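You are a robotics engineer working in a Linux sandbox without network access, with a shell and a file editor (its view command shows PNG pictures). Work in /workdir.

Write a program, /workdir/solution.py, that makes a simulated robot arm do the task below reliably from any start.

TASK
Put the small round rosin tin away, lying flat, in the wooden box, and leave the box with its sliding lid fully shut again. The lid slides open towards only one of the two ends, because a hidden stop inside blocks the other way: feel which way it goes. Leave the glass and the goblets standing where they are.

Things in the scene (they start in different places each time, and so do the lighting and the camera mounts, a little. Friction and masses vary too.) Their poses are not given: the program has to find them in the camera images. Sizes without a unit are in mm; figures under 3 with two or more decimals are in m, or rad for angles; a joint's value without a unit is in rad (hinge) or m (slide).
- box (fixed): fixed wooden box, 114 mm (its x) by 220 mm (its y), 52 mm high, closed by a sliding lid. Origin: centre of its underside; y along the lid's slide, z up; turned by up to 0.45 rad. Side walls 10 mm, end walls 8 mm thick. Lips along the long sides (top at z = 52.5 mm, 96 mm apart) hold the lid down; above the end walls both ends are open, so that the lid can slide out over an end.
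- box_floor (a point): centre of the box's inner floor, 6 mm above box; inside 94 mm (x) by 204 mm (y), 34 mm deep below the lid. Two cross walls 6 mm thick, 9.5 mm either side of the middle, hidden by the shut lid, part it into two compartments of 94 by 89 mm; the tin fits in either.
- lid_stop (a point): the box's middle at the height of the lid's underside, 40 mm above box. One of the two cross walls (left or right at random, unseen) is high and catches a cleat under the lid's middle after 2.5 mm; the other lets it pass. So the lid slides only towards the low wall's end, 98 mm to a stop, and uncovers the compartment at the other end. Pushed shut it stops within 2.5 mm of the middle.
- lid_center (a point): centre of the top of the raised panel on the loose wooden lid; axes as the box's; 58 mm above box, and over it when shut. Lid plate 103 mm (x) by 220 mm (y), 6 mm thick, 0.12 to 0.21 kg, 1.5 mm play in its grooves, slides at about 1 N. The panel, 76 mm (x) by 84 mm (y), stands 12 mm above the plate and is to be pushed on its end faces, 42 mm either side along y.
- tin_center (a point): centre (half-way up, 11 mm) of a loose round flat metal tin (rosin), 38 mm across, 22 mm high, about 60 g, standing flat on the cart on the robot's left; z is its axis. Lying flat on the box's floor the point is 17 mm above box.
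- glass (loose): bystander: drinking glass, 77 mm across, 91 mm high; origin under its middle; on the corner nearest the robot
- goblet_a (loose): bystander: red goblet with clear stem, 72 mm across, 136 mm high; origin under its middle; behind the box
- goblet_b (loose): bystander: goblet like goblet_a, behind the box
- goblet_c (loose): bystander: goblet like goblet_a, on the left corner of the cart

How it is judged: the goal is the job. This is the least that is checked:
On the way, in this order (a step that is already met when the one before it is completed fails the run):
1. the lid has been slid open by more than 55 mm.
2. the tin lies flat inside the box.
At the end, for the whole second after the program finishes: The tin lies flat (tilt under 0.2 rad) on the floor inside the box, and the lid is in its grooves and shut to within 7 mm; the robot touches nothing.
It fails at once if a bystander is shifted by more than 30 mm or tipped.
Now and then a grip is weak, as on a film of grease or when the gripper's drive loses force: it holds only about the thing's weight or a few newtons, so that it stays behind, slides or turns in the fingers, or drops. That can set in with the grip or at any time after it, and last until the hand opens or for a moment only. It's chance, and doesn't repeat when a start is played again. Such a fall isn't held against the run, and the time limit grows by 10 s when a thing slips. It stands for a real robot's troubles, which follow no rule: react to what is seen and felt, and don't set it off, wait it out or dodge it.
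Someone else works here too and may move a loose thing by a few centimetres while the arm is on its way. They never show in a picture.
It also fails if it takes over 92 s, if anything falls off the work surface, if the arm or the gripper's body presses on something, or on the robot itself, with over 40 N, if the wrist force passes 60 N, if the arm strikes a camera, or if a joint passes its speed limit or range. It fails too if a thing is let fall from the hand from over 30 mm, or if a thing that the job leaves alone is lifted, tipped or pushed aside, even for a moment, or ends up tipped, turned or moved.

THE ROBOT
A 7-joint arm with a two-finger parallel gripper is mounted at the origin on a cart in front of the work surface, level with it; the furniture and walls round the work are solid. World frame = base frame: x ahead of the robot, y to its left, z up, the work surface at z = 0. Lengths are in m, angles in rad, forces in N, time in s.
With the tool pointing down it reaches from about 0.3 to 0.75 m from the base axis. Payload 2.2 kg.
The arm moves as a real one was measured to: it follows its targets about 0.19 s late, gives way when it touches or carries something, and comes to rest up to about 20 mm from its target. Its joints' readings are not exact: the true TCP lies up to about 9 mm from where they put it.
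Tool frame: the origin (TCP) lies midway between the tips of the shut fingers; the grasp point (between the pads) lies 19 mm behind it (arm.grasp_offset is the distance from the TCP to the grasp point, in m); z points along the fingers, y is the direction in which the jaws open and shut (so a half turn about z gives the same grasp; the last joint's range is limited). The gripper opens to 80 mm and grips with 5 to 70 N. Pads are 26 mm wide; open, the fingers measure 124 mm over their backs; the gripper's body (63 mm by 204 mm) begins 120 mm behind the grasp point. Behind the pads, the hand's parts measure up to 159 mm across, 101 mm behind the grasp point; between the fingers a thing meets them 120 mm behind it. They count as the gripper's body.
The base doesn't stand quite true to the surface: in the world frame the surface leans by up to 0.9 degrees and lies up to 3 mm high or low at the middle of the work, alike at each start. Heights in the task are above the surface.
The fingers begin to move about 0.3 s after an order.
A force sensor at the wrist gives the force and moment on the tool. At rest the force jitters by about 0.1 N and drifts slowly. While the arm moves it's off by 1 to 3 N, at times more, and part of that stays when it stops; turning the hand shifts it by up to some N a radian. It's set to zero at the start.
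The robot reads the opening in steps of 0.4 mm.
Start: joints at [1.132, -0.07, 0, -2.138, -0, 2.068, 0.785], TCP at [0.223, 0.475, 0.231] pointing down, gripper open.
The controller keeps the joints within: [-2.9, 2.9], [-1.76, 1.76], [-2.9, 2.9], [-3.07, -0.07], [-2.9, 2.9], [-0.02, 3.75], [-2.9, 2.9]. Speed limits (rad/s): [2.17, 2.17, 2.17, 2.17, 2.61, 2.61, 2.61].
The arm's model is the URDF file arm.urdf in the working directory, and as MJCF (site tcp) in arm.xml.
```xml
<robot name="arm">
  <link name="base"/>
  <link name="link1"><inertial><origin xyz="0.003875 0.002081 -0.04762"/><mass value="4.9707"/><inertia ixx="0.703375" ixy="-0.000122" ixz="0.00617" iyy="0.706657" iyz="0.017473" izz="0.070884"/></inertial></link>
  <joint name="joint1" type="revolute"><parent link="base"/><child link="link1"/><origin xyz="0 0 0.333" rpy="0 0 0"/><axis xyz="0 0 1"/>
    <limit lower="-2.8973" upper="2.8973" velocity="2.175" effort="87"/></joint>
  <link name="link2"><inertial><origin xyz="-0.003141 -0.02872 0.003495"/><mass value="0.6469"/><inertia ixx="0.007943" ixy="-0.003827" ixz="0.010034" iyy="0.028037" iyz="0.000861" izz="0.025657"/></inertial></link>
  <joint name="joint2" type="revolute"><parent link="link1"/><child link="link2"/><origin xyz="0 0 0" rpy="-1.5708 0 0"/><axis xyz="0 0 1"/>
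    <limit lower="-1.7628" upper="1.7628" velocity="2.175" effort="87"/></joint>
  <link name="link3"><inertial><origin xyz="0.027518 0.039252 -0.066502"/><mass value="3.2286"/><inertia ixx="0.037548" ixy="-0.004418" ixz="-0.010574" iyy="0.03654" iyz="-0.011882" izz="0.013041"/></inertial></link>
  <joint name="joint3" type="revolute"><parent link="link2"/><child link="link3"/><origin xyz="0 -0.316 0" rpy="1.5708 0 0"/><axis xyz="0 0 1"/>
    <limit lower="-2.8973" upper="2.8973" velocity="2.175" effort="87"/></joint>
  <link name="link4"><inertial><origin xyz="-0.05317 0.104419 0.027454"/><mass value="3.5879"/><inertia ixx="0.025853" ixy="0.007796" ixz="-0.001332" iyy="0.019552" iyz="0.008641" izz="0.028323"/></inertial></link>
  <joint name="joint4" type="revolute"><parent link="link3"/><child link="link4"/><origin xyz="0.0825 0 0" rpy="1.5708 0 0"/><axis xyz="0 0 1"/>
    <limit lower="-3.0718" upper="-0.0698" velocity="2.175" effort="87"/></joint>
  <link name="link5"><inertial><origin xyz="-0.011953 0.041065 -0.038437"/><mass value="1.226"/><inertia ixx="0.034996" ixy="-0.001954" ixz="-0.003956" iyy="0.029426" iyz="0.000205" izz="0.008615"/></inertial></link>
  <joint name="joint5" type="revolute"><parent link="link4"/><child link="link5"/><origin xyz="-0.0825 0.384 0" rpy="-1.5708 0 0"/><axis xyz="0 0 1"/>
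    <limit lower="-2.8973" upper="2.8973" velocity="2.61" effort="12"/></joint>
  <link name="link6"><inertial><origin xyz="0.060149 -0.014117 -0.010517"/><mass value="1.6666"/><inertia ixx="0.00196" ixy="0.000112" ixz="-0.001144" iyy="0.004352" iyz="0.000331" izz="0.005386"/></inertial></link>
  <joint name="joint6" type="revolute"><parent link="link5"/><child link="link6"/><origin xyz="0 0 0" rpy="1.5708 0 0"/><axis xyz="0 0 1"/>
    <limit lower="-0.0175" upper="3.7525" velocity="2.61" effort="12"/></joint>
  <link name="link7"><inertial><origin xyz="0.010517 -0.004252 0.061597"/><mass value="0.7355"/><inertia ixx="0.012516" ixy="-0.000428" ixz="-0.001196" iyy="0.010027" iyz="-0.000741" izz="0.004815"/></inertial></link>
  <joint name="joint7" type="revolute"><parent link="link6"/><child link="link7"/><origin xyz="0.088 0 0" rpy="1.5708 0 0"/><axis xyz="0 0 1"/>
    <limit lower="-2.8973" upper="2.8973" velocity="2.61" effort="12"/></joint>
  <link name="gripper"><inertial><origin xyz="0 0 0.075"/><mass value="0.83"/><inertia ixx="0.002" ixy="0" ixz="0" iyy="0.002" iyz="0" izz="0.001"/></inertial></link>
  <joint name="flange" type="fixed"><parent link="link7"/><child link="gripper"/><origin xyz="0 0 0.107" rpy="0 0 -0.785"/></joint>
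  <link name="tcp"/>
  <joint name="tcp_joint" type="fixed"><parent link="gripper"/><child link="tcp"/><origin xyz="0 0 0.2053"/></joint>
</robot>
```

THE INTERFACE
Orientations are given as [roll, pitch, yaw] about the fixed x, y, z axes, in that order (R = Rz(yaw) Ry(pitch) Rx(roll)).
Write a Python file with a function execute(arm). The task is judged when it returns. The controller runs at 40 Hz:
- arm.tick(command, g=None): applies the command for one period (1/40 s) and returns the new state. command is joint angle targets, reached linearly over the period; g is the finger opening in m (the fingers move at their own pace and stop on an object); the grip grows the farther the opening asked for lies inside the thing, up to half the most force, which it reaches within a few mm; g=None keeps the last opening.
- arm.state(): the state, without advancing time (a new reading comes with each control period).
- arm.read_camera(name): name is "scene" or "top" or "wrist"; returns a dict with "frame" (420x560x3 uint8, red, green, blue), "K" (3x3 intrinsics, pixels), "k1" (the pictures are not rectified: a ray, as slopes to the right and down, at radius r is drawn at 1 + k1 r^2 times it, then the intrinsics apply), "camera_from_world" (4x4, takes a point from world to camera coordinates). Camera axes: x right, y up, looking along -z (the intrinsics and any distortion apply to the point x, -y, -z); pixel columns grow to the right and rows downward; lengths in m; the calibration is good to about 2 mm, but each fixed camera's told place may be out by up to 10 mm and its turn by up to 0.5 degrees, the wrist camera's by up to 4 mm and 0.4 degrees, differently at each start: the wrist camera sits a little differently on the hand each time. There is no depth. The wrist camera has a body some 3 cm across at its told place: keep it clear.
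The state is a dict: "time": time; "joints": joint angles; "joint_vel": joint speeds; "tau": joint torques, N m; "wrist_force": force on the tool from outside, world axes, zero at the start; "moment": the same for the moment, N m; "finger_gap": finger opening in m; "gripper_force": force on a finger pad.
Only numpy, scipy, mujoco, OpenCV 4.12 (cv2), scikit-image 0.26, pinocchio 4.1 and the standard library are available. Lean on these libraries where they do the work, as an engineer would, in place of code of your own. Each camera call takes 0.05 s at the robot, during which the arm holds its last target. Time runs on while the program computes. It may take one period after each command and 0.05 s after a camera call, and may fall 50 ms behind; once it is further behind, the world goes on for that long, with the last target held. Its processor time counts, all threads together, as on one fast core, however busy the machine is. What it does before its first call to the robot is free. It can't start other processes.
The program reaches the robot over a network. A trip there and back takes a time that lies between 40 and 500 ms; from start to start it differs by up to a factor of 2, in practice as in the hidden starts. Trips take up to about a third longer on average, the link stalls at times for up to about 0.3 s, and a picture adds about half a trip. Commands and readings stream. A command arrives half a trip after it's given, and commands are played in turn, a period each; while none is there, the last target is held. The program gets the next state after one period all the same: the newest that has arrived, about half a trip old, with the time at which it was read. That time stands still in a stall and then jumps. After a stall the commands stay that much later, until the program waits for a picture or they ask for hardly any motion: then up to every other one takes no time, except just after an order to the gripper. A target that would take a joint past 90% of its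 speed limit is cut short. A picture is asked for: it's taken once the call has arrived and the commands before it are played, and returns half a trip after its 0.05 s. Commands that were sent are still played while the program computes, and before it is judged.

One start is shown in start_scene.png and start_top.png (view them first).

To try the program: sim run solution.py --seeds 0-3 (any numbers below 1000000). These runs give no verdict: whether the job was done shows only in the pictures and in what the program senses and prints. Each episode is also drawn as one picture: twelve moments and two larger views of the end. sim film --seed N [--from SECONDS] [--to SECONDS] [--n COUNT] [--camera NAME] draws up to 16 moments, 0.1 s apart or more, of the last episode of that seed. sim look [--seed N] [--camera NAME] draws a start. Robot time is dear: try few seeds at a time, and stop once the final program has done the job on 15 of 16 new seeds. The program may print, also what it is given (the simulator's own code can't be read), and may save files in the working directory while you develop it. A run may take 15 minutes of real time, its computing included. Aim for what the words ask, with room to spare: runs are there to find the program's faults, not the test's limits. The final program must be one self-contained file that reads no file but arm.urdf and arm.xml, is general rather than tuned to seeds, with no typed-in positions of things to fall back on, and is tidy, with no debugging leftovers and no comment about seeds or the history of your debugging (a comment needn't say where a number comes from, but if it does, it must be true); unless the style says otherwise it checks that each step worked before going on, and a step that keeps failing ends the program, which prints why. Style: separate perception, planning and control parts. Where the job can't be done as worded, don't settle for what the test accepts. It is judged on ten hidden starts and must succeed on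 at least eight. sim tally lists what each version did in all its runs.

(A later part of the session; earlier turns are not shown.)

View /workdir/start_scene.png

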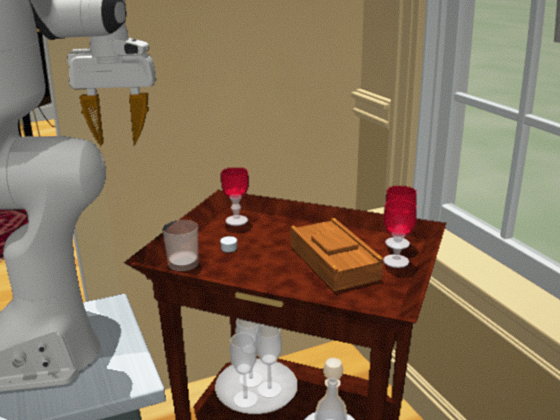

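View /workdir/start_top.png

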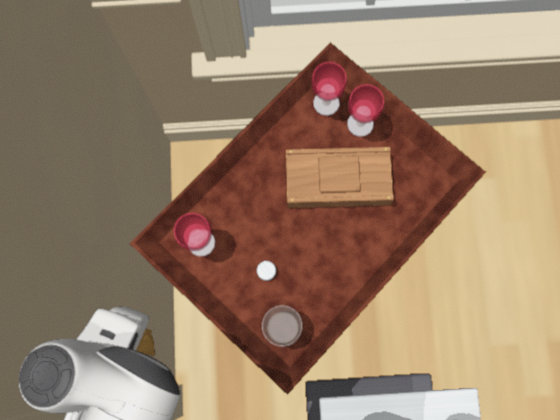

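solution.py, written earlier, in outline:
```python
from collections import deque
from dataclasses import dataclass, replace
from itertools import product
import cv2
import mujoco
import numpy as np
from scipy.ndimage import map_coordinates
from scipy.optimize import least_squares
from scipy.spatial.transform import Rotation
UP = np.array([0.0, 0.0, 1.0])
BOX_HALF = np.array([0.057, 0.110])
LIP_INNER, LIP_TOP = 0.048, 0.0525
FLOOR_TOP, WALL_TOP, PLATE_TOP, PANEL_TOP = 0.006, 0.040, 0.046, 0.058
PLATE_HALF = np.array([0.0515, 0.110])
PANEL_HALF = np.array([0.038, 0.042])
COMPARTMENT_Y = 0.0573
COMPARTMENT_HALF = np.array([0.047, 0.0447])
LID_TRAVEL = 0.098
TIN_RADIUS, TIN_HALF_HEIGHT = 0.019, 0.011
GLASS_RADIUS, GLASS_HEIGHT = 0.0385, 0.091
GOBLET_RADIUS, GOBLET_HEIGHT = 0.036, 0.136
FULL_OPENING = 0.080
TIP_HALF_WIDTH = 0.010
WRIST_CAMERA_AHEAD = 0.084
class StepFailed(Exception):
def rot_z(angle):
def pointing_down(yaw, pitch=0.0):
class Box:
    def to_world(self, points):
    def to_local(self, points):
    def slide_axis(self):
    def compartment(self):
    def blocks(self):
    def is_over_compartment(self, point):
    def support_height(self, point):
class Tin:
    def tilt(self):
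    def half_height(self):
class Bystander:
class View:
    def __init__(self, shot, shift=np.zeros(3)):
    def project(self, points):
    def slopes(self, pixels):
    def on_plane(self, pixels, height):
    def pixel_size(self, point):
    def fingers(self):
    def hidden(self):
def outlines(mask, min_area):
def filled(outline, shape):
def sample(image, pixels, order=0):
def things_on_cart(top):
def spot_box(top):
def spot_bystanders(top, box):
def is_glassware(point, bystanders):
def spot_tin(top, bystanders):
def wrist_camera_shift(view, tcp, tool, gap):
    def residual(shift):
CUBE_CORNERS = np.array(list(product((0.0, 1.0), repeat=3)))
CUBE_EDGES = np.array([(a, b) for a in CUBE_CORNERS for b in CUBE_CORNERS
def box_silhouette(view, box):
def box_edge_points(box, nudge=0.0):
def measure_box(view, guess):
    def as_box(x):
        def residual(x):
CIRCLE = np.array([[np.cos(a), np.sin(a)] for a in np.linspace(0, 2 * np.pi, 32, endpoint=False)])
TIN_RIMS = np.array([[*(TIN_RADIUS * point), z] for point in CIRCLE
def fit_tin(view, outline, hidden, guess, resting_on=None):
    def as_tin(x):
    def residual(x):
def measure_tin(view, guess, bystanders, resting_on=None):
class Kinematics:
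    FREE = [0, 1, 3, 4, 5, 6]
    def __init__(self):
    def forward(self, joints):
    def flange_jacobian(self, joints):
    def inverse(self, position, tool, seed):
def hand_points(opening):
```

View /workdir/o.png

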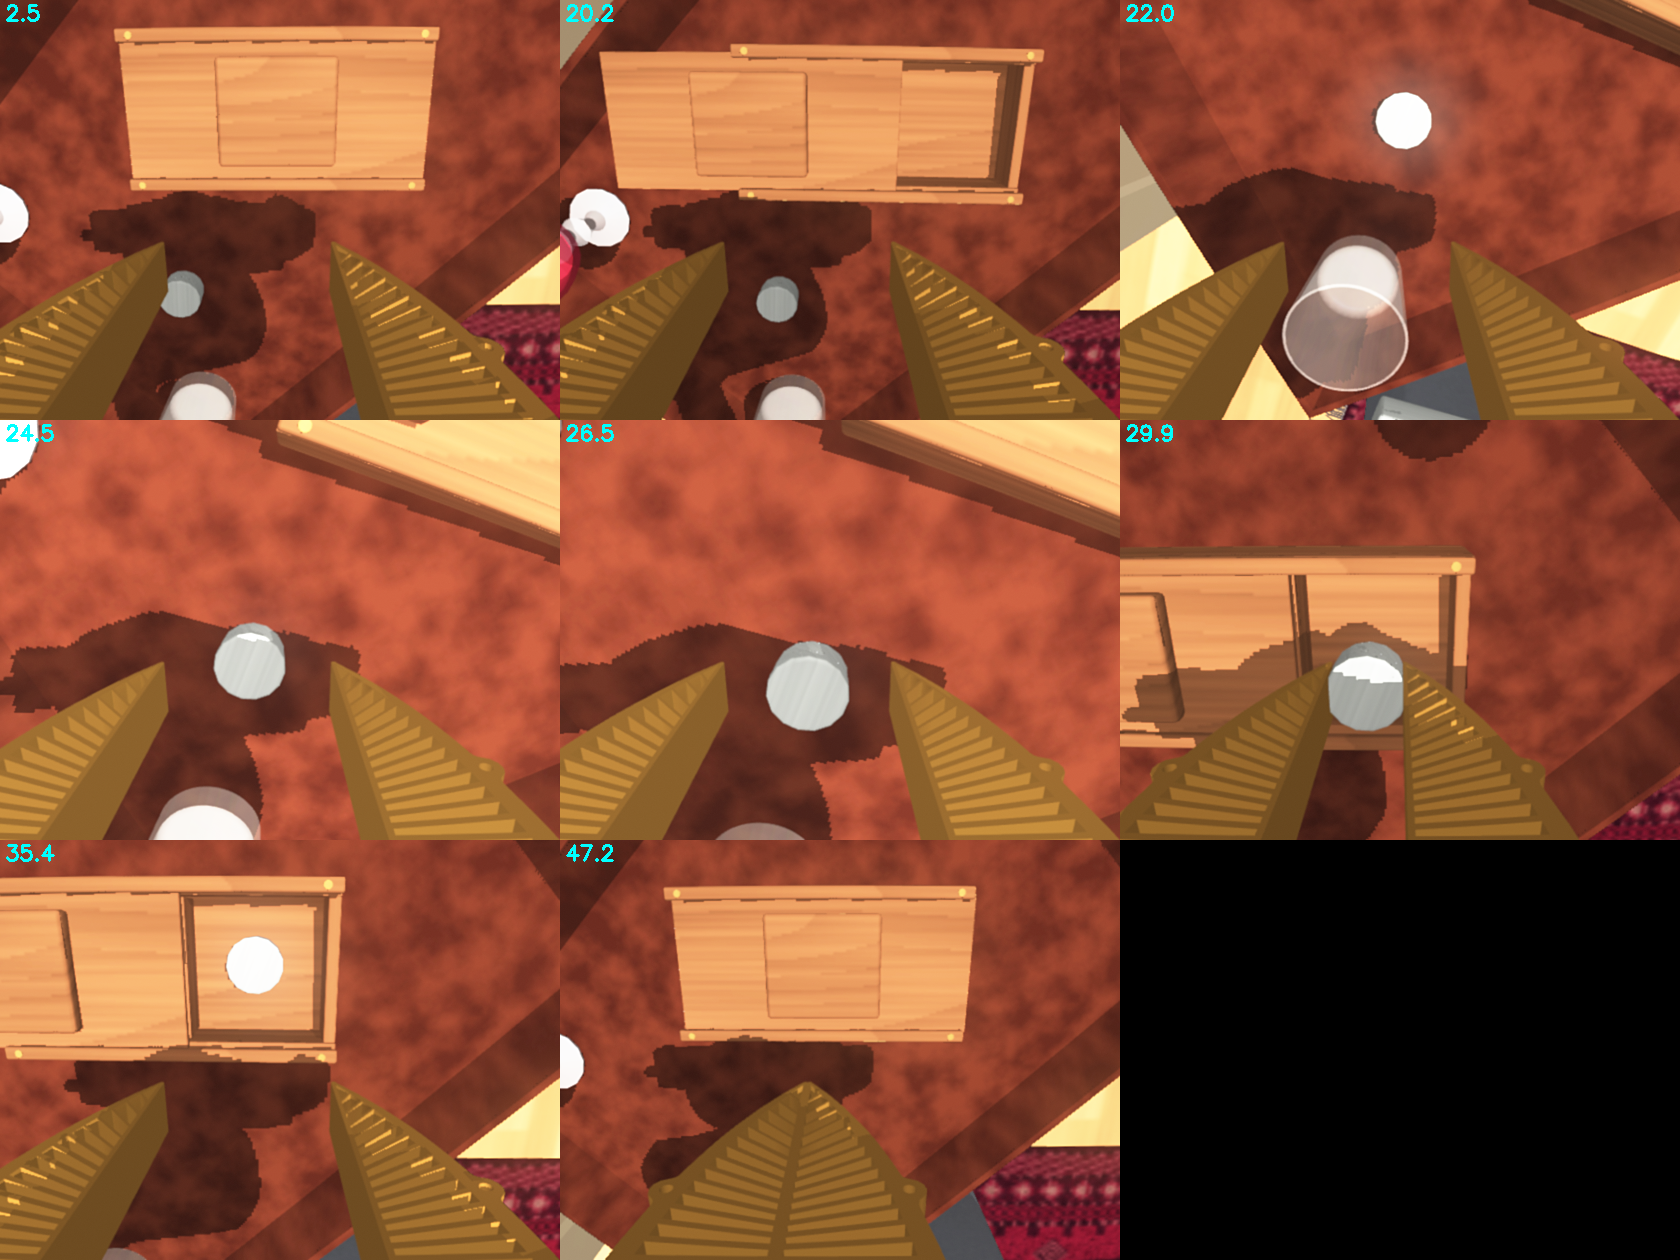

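```bash
cd /workdir; cat > t2.py <<'E'
import pickle,glob,numpy as np,cv2
import solution as S
from solution import *
np.set_printoptions(precision=1,suppress=True,linewidth=200)
V=[]
for f,idx in (('data/run_1799213363127.pkl',(1,2,3,4,5,6,7)),('data/run_1799213385722.pkl',(3,4,5))):
    log,pics=pickle.load(open(f,'rb'))
    for i in idx:
        n,p,s,sh,b,t=pics[i]
        if i==1: continue
        V.append((View(p,sh),Box(**b),Tin(**t).centre if i!=6 else Kinematics().forward(s['joints'])[0]+.006*UP,i,p))
for R,bev in ((.019,0),(.0187,0),(.0187,.001),(.019,.002),(.0187,.003)):
    S.TIN_RIMS=np.array([[*(r*c),z*s] for c in CIRCLE for s in(-1,1) for r,z in((R,.011-bev),(R-bev,.011))])
    out=[]
    for v,b,g,i,p in V:
        t=measure_tin(v,g,[],None if i==6 else b.support_height);out.append('%.2f/%.1f'%(t.tilt,b.to_local(t.centre)[2]*1e3))
    print(R,bev,out)
ims=[]
for v,b,g,i,p in V[:6]:
    u=v.project(g).astype(int);im=p['frame'][...,::-1];k=6
    c=cv2.resize(im[u[1]-55:u[1]+55,u[0]-55:u[0]+55],None,fx=k,fy=k,interpolation=cv2.INTER_NEAREST)
    m=cv2.resize(v.pale[u[1]-55:u[1]+55,u[0]-55:u[0]+55].astype('u1'),None,fx=k,fy=k,interpolation=cv2.INTER_NEAREST)
    cv2.drawContours(c,outlines(m,10),-1,(0,255,0),1);ims.append(c)
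cv2.imwrite('o.png',np.vstack([np.hstack(ims[:3]),np.hstack(ims[3:6])]))
E
python3 t2.py
```

View /workdir/o.png

```text
0.019 0 ['0.00/-1.3', '0.03/10.5', '0.10/6.3', '0.12/6.1', '0.20/83.0', '0.08/15.5', '0.05/10.7', '0.13/8.2', '0.13/6.3']
0.0187 0 ['0.00/3.2', '0.03/14.4', '0.10/9.4', '0.12/8.8', '0.18/84.6', '0.03/18.5', '0.17/15.2', '0.13/11.3', '0.13/9.0']
0.0187 0.001 ['0.01/8.4', '0.15/15.5', '0.06/10.0', '0.07/9.5', '0.08/83.3', '0.03/19.4', '0.07/15.0', '0.11/12.1', '0.09/9.9']
0.019 0.002 ['0.04/9.6', '0.03/12.3', '0.02/8.2', '0.04/8.7', '0.10/83.8', '0.03/16.2', '0.09/12.6', '0.07/10.1', '0.05/8.8']
0.0187 0.003 ['0.11/18.8', '0.14/16.5', '0.02/13.8', '0.04/13.6', '0.09/88.6', '0.02/21.1', '0.06/17.5', '0.05/14.9', '0.05/13.6']
```

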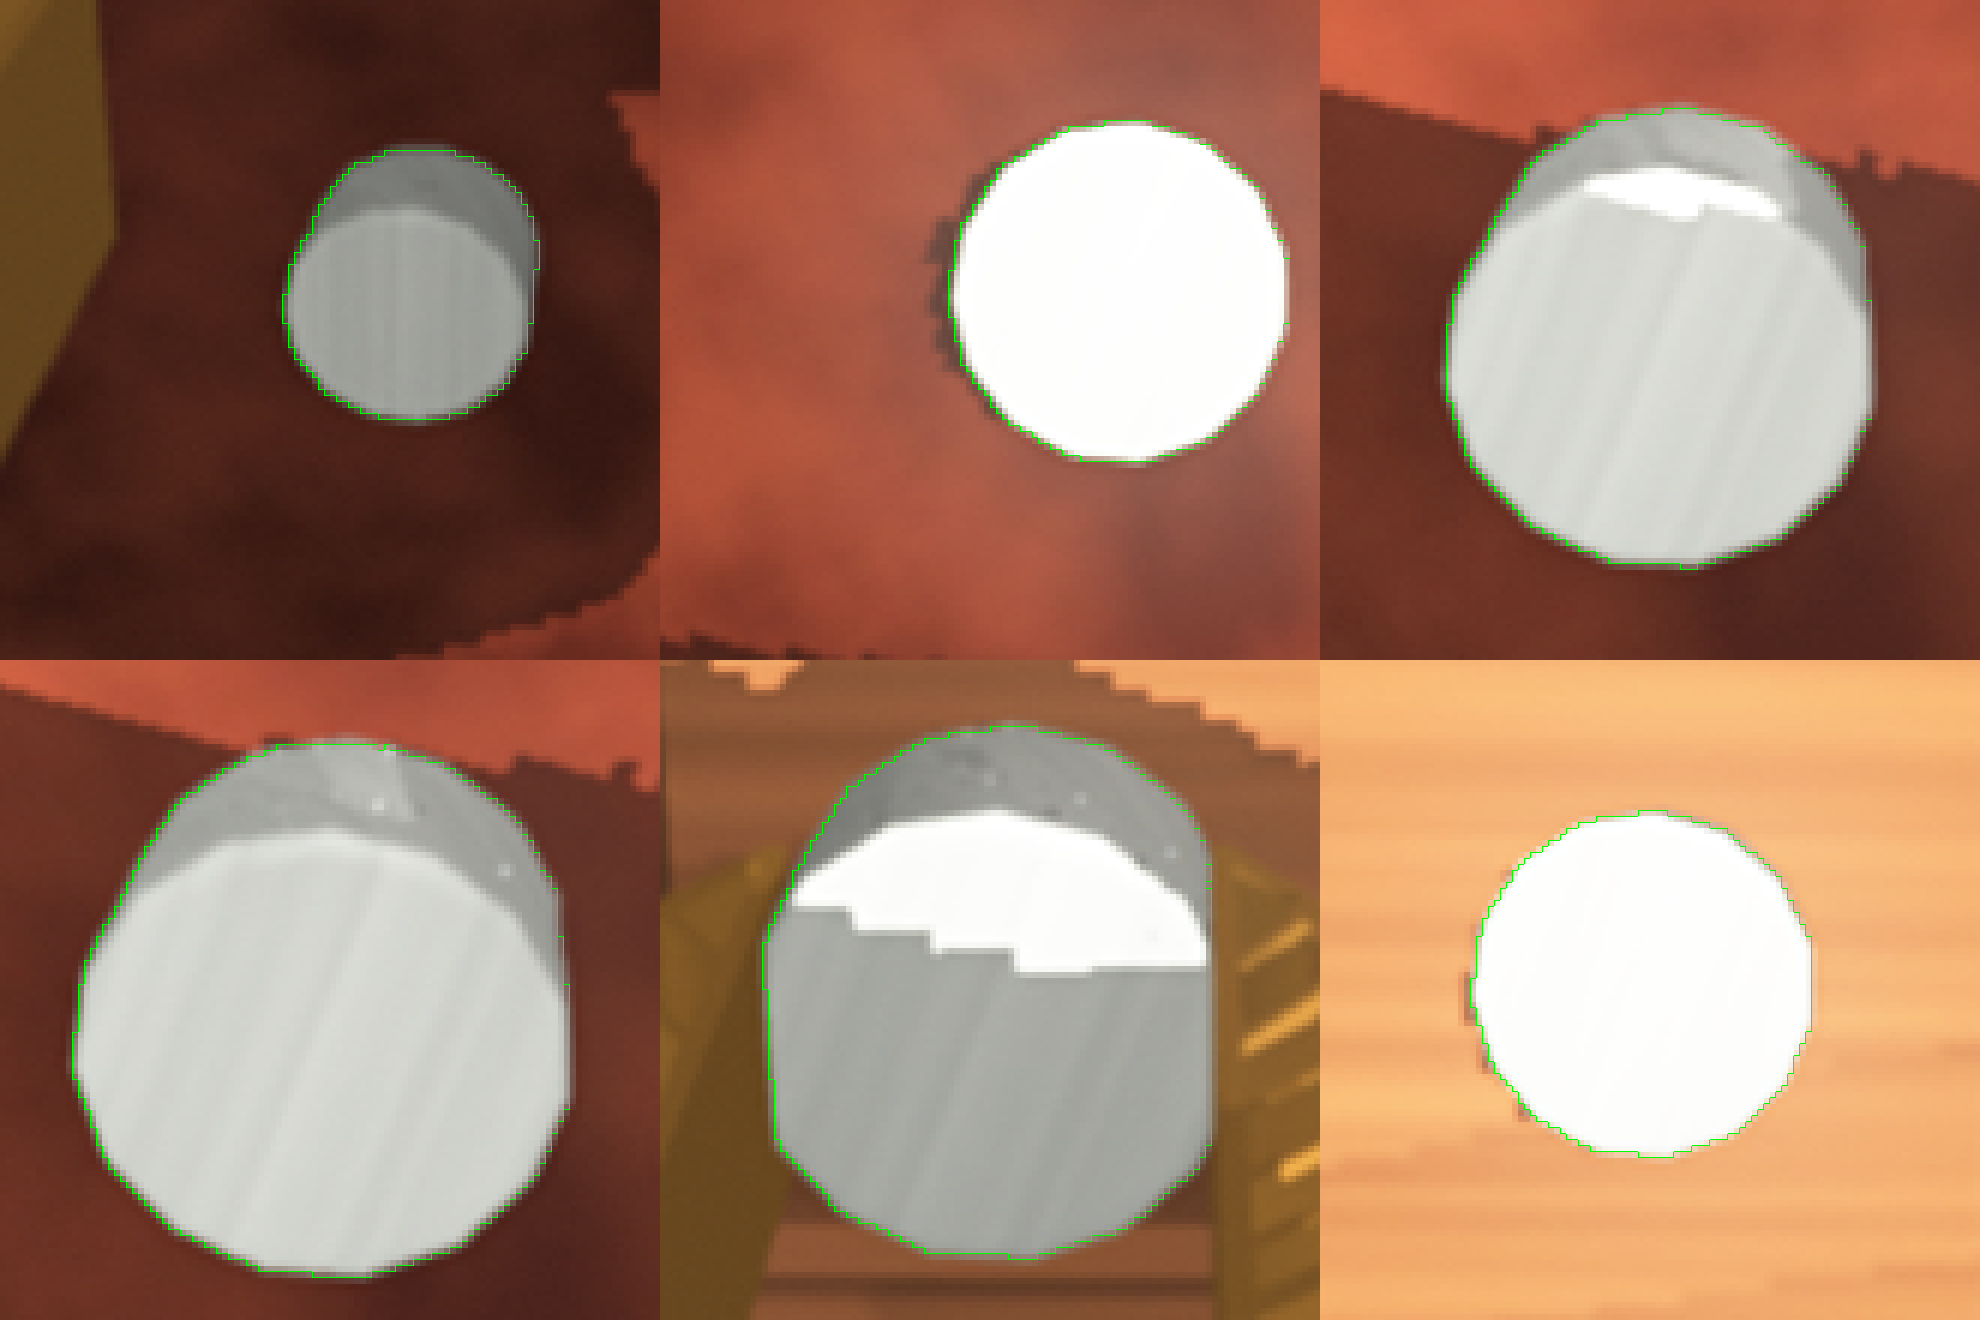

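```bash
cd /workdir; mkdir -p looks; for s in $(seq 100 139); do f=$(sim look --seed $s --camera top | awk '{print $2}'); cp $f looks/top_$s.png; done; cat > t3.py <<'E'
import pickle,glob,numpy as np,cv2
from solution import *
shot=pickle.load(open(sorted(glob.glob('data/cap_*'))[0],'rb'))['top'];ims=[]
for f in sorted(glob.glob('looks/top_*')):
    im=cv2.imread(f);shot['frame']=im[...,::-1].copy();top=View(shot)
    try:
        b=spot_box(top);by=spot_bystanders(top,b);t=spot_tin(top,by)
        print(f[-7:-4],'%.2f'%top.cart_level,b.origin.round(3),'%.2f'%b.yaw,None if t is None else t.round(3),[x.height for x in by])
        cv2.drawContours(im,outlines(box_silhouette(top,b),10),-1,(0,255,0),1)
        for x in by: cv2.circle(im,top.project(np.r_[x.xy,x.height]).astype(int),18,(255,255,0),1)
        if t is not None: cv2.circle(im,top.project(t).astype(int),14,(0,255,255),1)
    except StepFailed as e: print(f,e)
    ims.append(cv2.resize(im[10:410,110:510],(250,250),interpolation=cv2.INTER_AREA))
cv2.imwrite('o.png',np.vstack([np.hstack(ims[i:i+8]) for i in range(0,40,8)]))
E
python3 t3.py
```

View /workdir/o.png

```text
100 0.57 [0.564 0.137 0.   ] -0.41 [0.39  0.287 0.011] [0.091, 0.136]
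101 0.53 [0.559 0.11  0.   ] -0.20 [0.382 0.273 0.011] [0.091, 0.136, 0.136, 0.136]
102 0.58 [0.529 0.096 0.   ] -0.42 [0.389 0.252 0.011] [0.091, 0.136, 0.136, 0.136]
103 0.54 [0.518 0.103 0.   ] -0.13 [0.364 0.303 0.011] [0.091, 0.136, 0.136, 0.136]
104 0.55 [0.562 0.102 0.   ] -0.54 [0.401 0.278 0.011] [0.091, 0.136, 0.136, 0.136]
105 0.54 [0.565 0.129 0.   ] -0.24 [0.406 0.248 0.011] [0.091, 0.136, 0.136, 0.136]
106 0.54 [0.555 0.096 0.   ] -0.31 [0.384 0.283 0.011] [0.091, 0.136, 0.136, 0.136]
107 0.54 [0.535 0.098 0.   ] -0.23 [0.38  0.233 0.011] [0.091, 0.136, 0.136, 0.136]
108 0.55 [0.555 0.098 0.   ] -0.44 [0.393 0.271 0.011] [0.091, 0.136, 0.136, 0.136]
109 0.54 [0.529 0.128 0.   ] -0.36 [0.36  0.254 0.011] [0.091, 0.136, 0.136, 0.136]
110 0.55 [0.546 0.112 0.   ] -0.32 [0.398 0.281 0.011] [0.091, 0.136, 0.136, 0.136]
111 0.54 [0.509 0.069 0.   ] -0.26 [0.396 0.266 0.011] [0.091, 0.136, 0.136, 0.136]
112 0.53 [0.51  0.117 0.   ] -0.54 [0.405 0.279 0.011] [0.091, 0.136, 0.136, 0.136]
113 0.56 [0.536 0.089 0.   ] -0.21 [0.424 0.238 0.011] [0.091, 0.136, 0.136, 0.136]
114 0.53 [0.55  0.077 0.   ] -0.22 [0.383 0.291 0.011] [0.091, 0.136, 0.136, 0.136]
115 0.54 [0.54  0.106 0.   ] -0.18 [0.411 0.283 0.011] [0.091, 0.136, 0.136, 0.136]
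116 0.57 [0.519 0.155 0.   ] -0.07 [0.392 0.288 0.011] [0.091, 0.136, 0.136]
117 0.55 [0.545 0.067 0.   ] -0.48 [0.399 0.26  0.011] [0.091, 0.136, 0.136, 0.136]
118 0.53 [0.558 0.147 0.   ] -0.42 [0.398 0.291 0.011] [0.091, 0.136, 0.136, 0.136]
119 0.54 [0.567 0.144 0.   ] -0.38 [0.375 0.251 0.011] [0.091, 0.136, 0.136, 0.136]
120 0.54 [0.579 0.1   0.   ] -0.13 [0.383 0.242 0.011] [0.091, 0.136, 0.136, 0.136]
121 0.58 [0.556 0.12  0.   ] -0.14 [0.379 0.272 0.011] [0.091, 0.136, 0.136, 0.136]
122 0.58 [0.578 0.103 0.   ] -0.33 [0.406 0.237 0.011] [0.091, 0.136]
123 0.54 [0.568 0.083 0.   ] -0.41 [0.4   0.283 0.011] [0.091, 0.136, 0.136, 0.136]
124 0.54 [0.532 0.068 0.   ] -0.22 [0.398 0.278 0.011] [0.091, 0.136, 0.136, 0.136]
125 0.56 [0.561 0.082 0.   ] -0.56 [0.397 0.271 0.011] [0.091, 0.136, 0.136]
126 0.53 [0.539 0.156 0.   ] 0.03 [0.414 0.264 0.011] [0.091, 0.136, 0.136, 0.136]
127 0.57 [0.525 0.078 0.   ] -0.17 [0.407 0.248 0.011] [0.091, 0.136, 0.136, 0.136]
128 0.55 [0.576 0.114 0.   ] -0.27 [0.39  0.247 0.011] [0.091, 0.136, 0.136, 0.136]
129 0.53 [0.527 0.095 0.   ] -0.07 [0.374 0.24  0.011] [0.091, 0.136, 0.136, 0.136]
130 0.54 [0.572 0.104 0.   ] -0.21 [0.401 0.285 0.011] [0.091, 0.136, 0.136, 0.136]
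131 0.53 [0.562 0.105 0.   ] -0.48 [0.396 0.251 0.011] [0.091, 0.136, 0.136, 0.136]
132 0.53 [0.545 0.147 0.   ] -0.06 [0.394 0.3   0.011] [0.091, 0.136, 0.136, 0.136]
133 0.54 [0.563 0.11  0.   ] -0.20 [0.376 0.227 0.011] [0.091, 0.136]
134 0.53 [0.539 0.09  0.   ] -0.24 [0.376 0.23  0.011] [0.091, 0.136, 0.136, 0.136]
135 0.55 [0.559 0.092 0.   ] -0.08 [0.42  0.241 0.011] [0.091, 0.136, 0.136, 0.136]
136 0.54 [0.525 0.088 0.   ] -0.39 [0.4   0.283 0.011] [0.091, 0.136, 0.136, 0.136]
137 0.54 [0.573 0.087 0.   ] -0.21 [0.397 0.289 0.011] [0.091, 0.136, 0.136, 0.136]
138 0.58 [0.543 0.132 0.   ] -0.05 [0.403 0.277 0.011] [0.091, 0.136, 0.136]
139 0.55 [0.51 0.11 0.  ] -0.55 [0.399 0.234 0.011] [0.091, 0.136, 0.136, 0.136]
```

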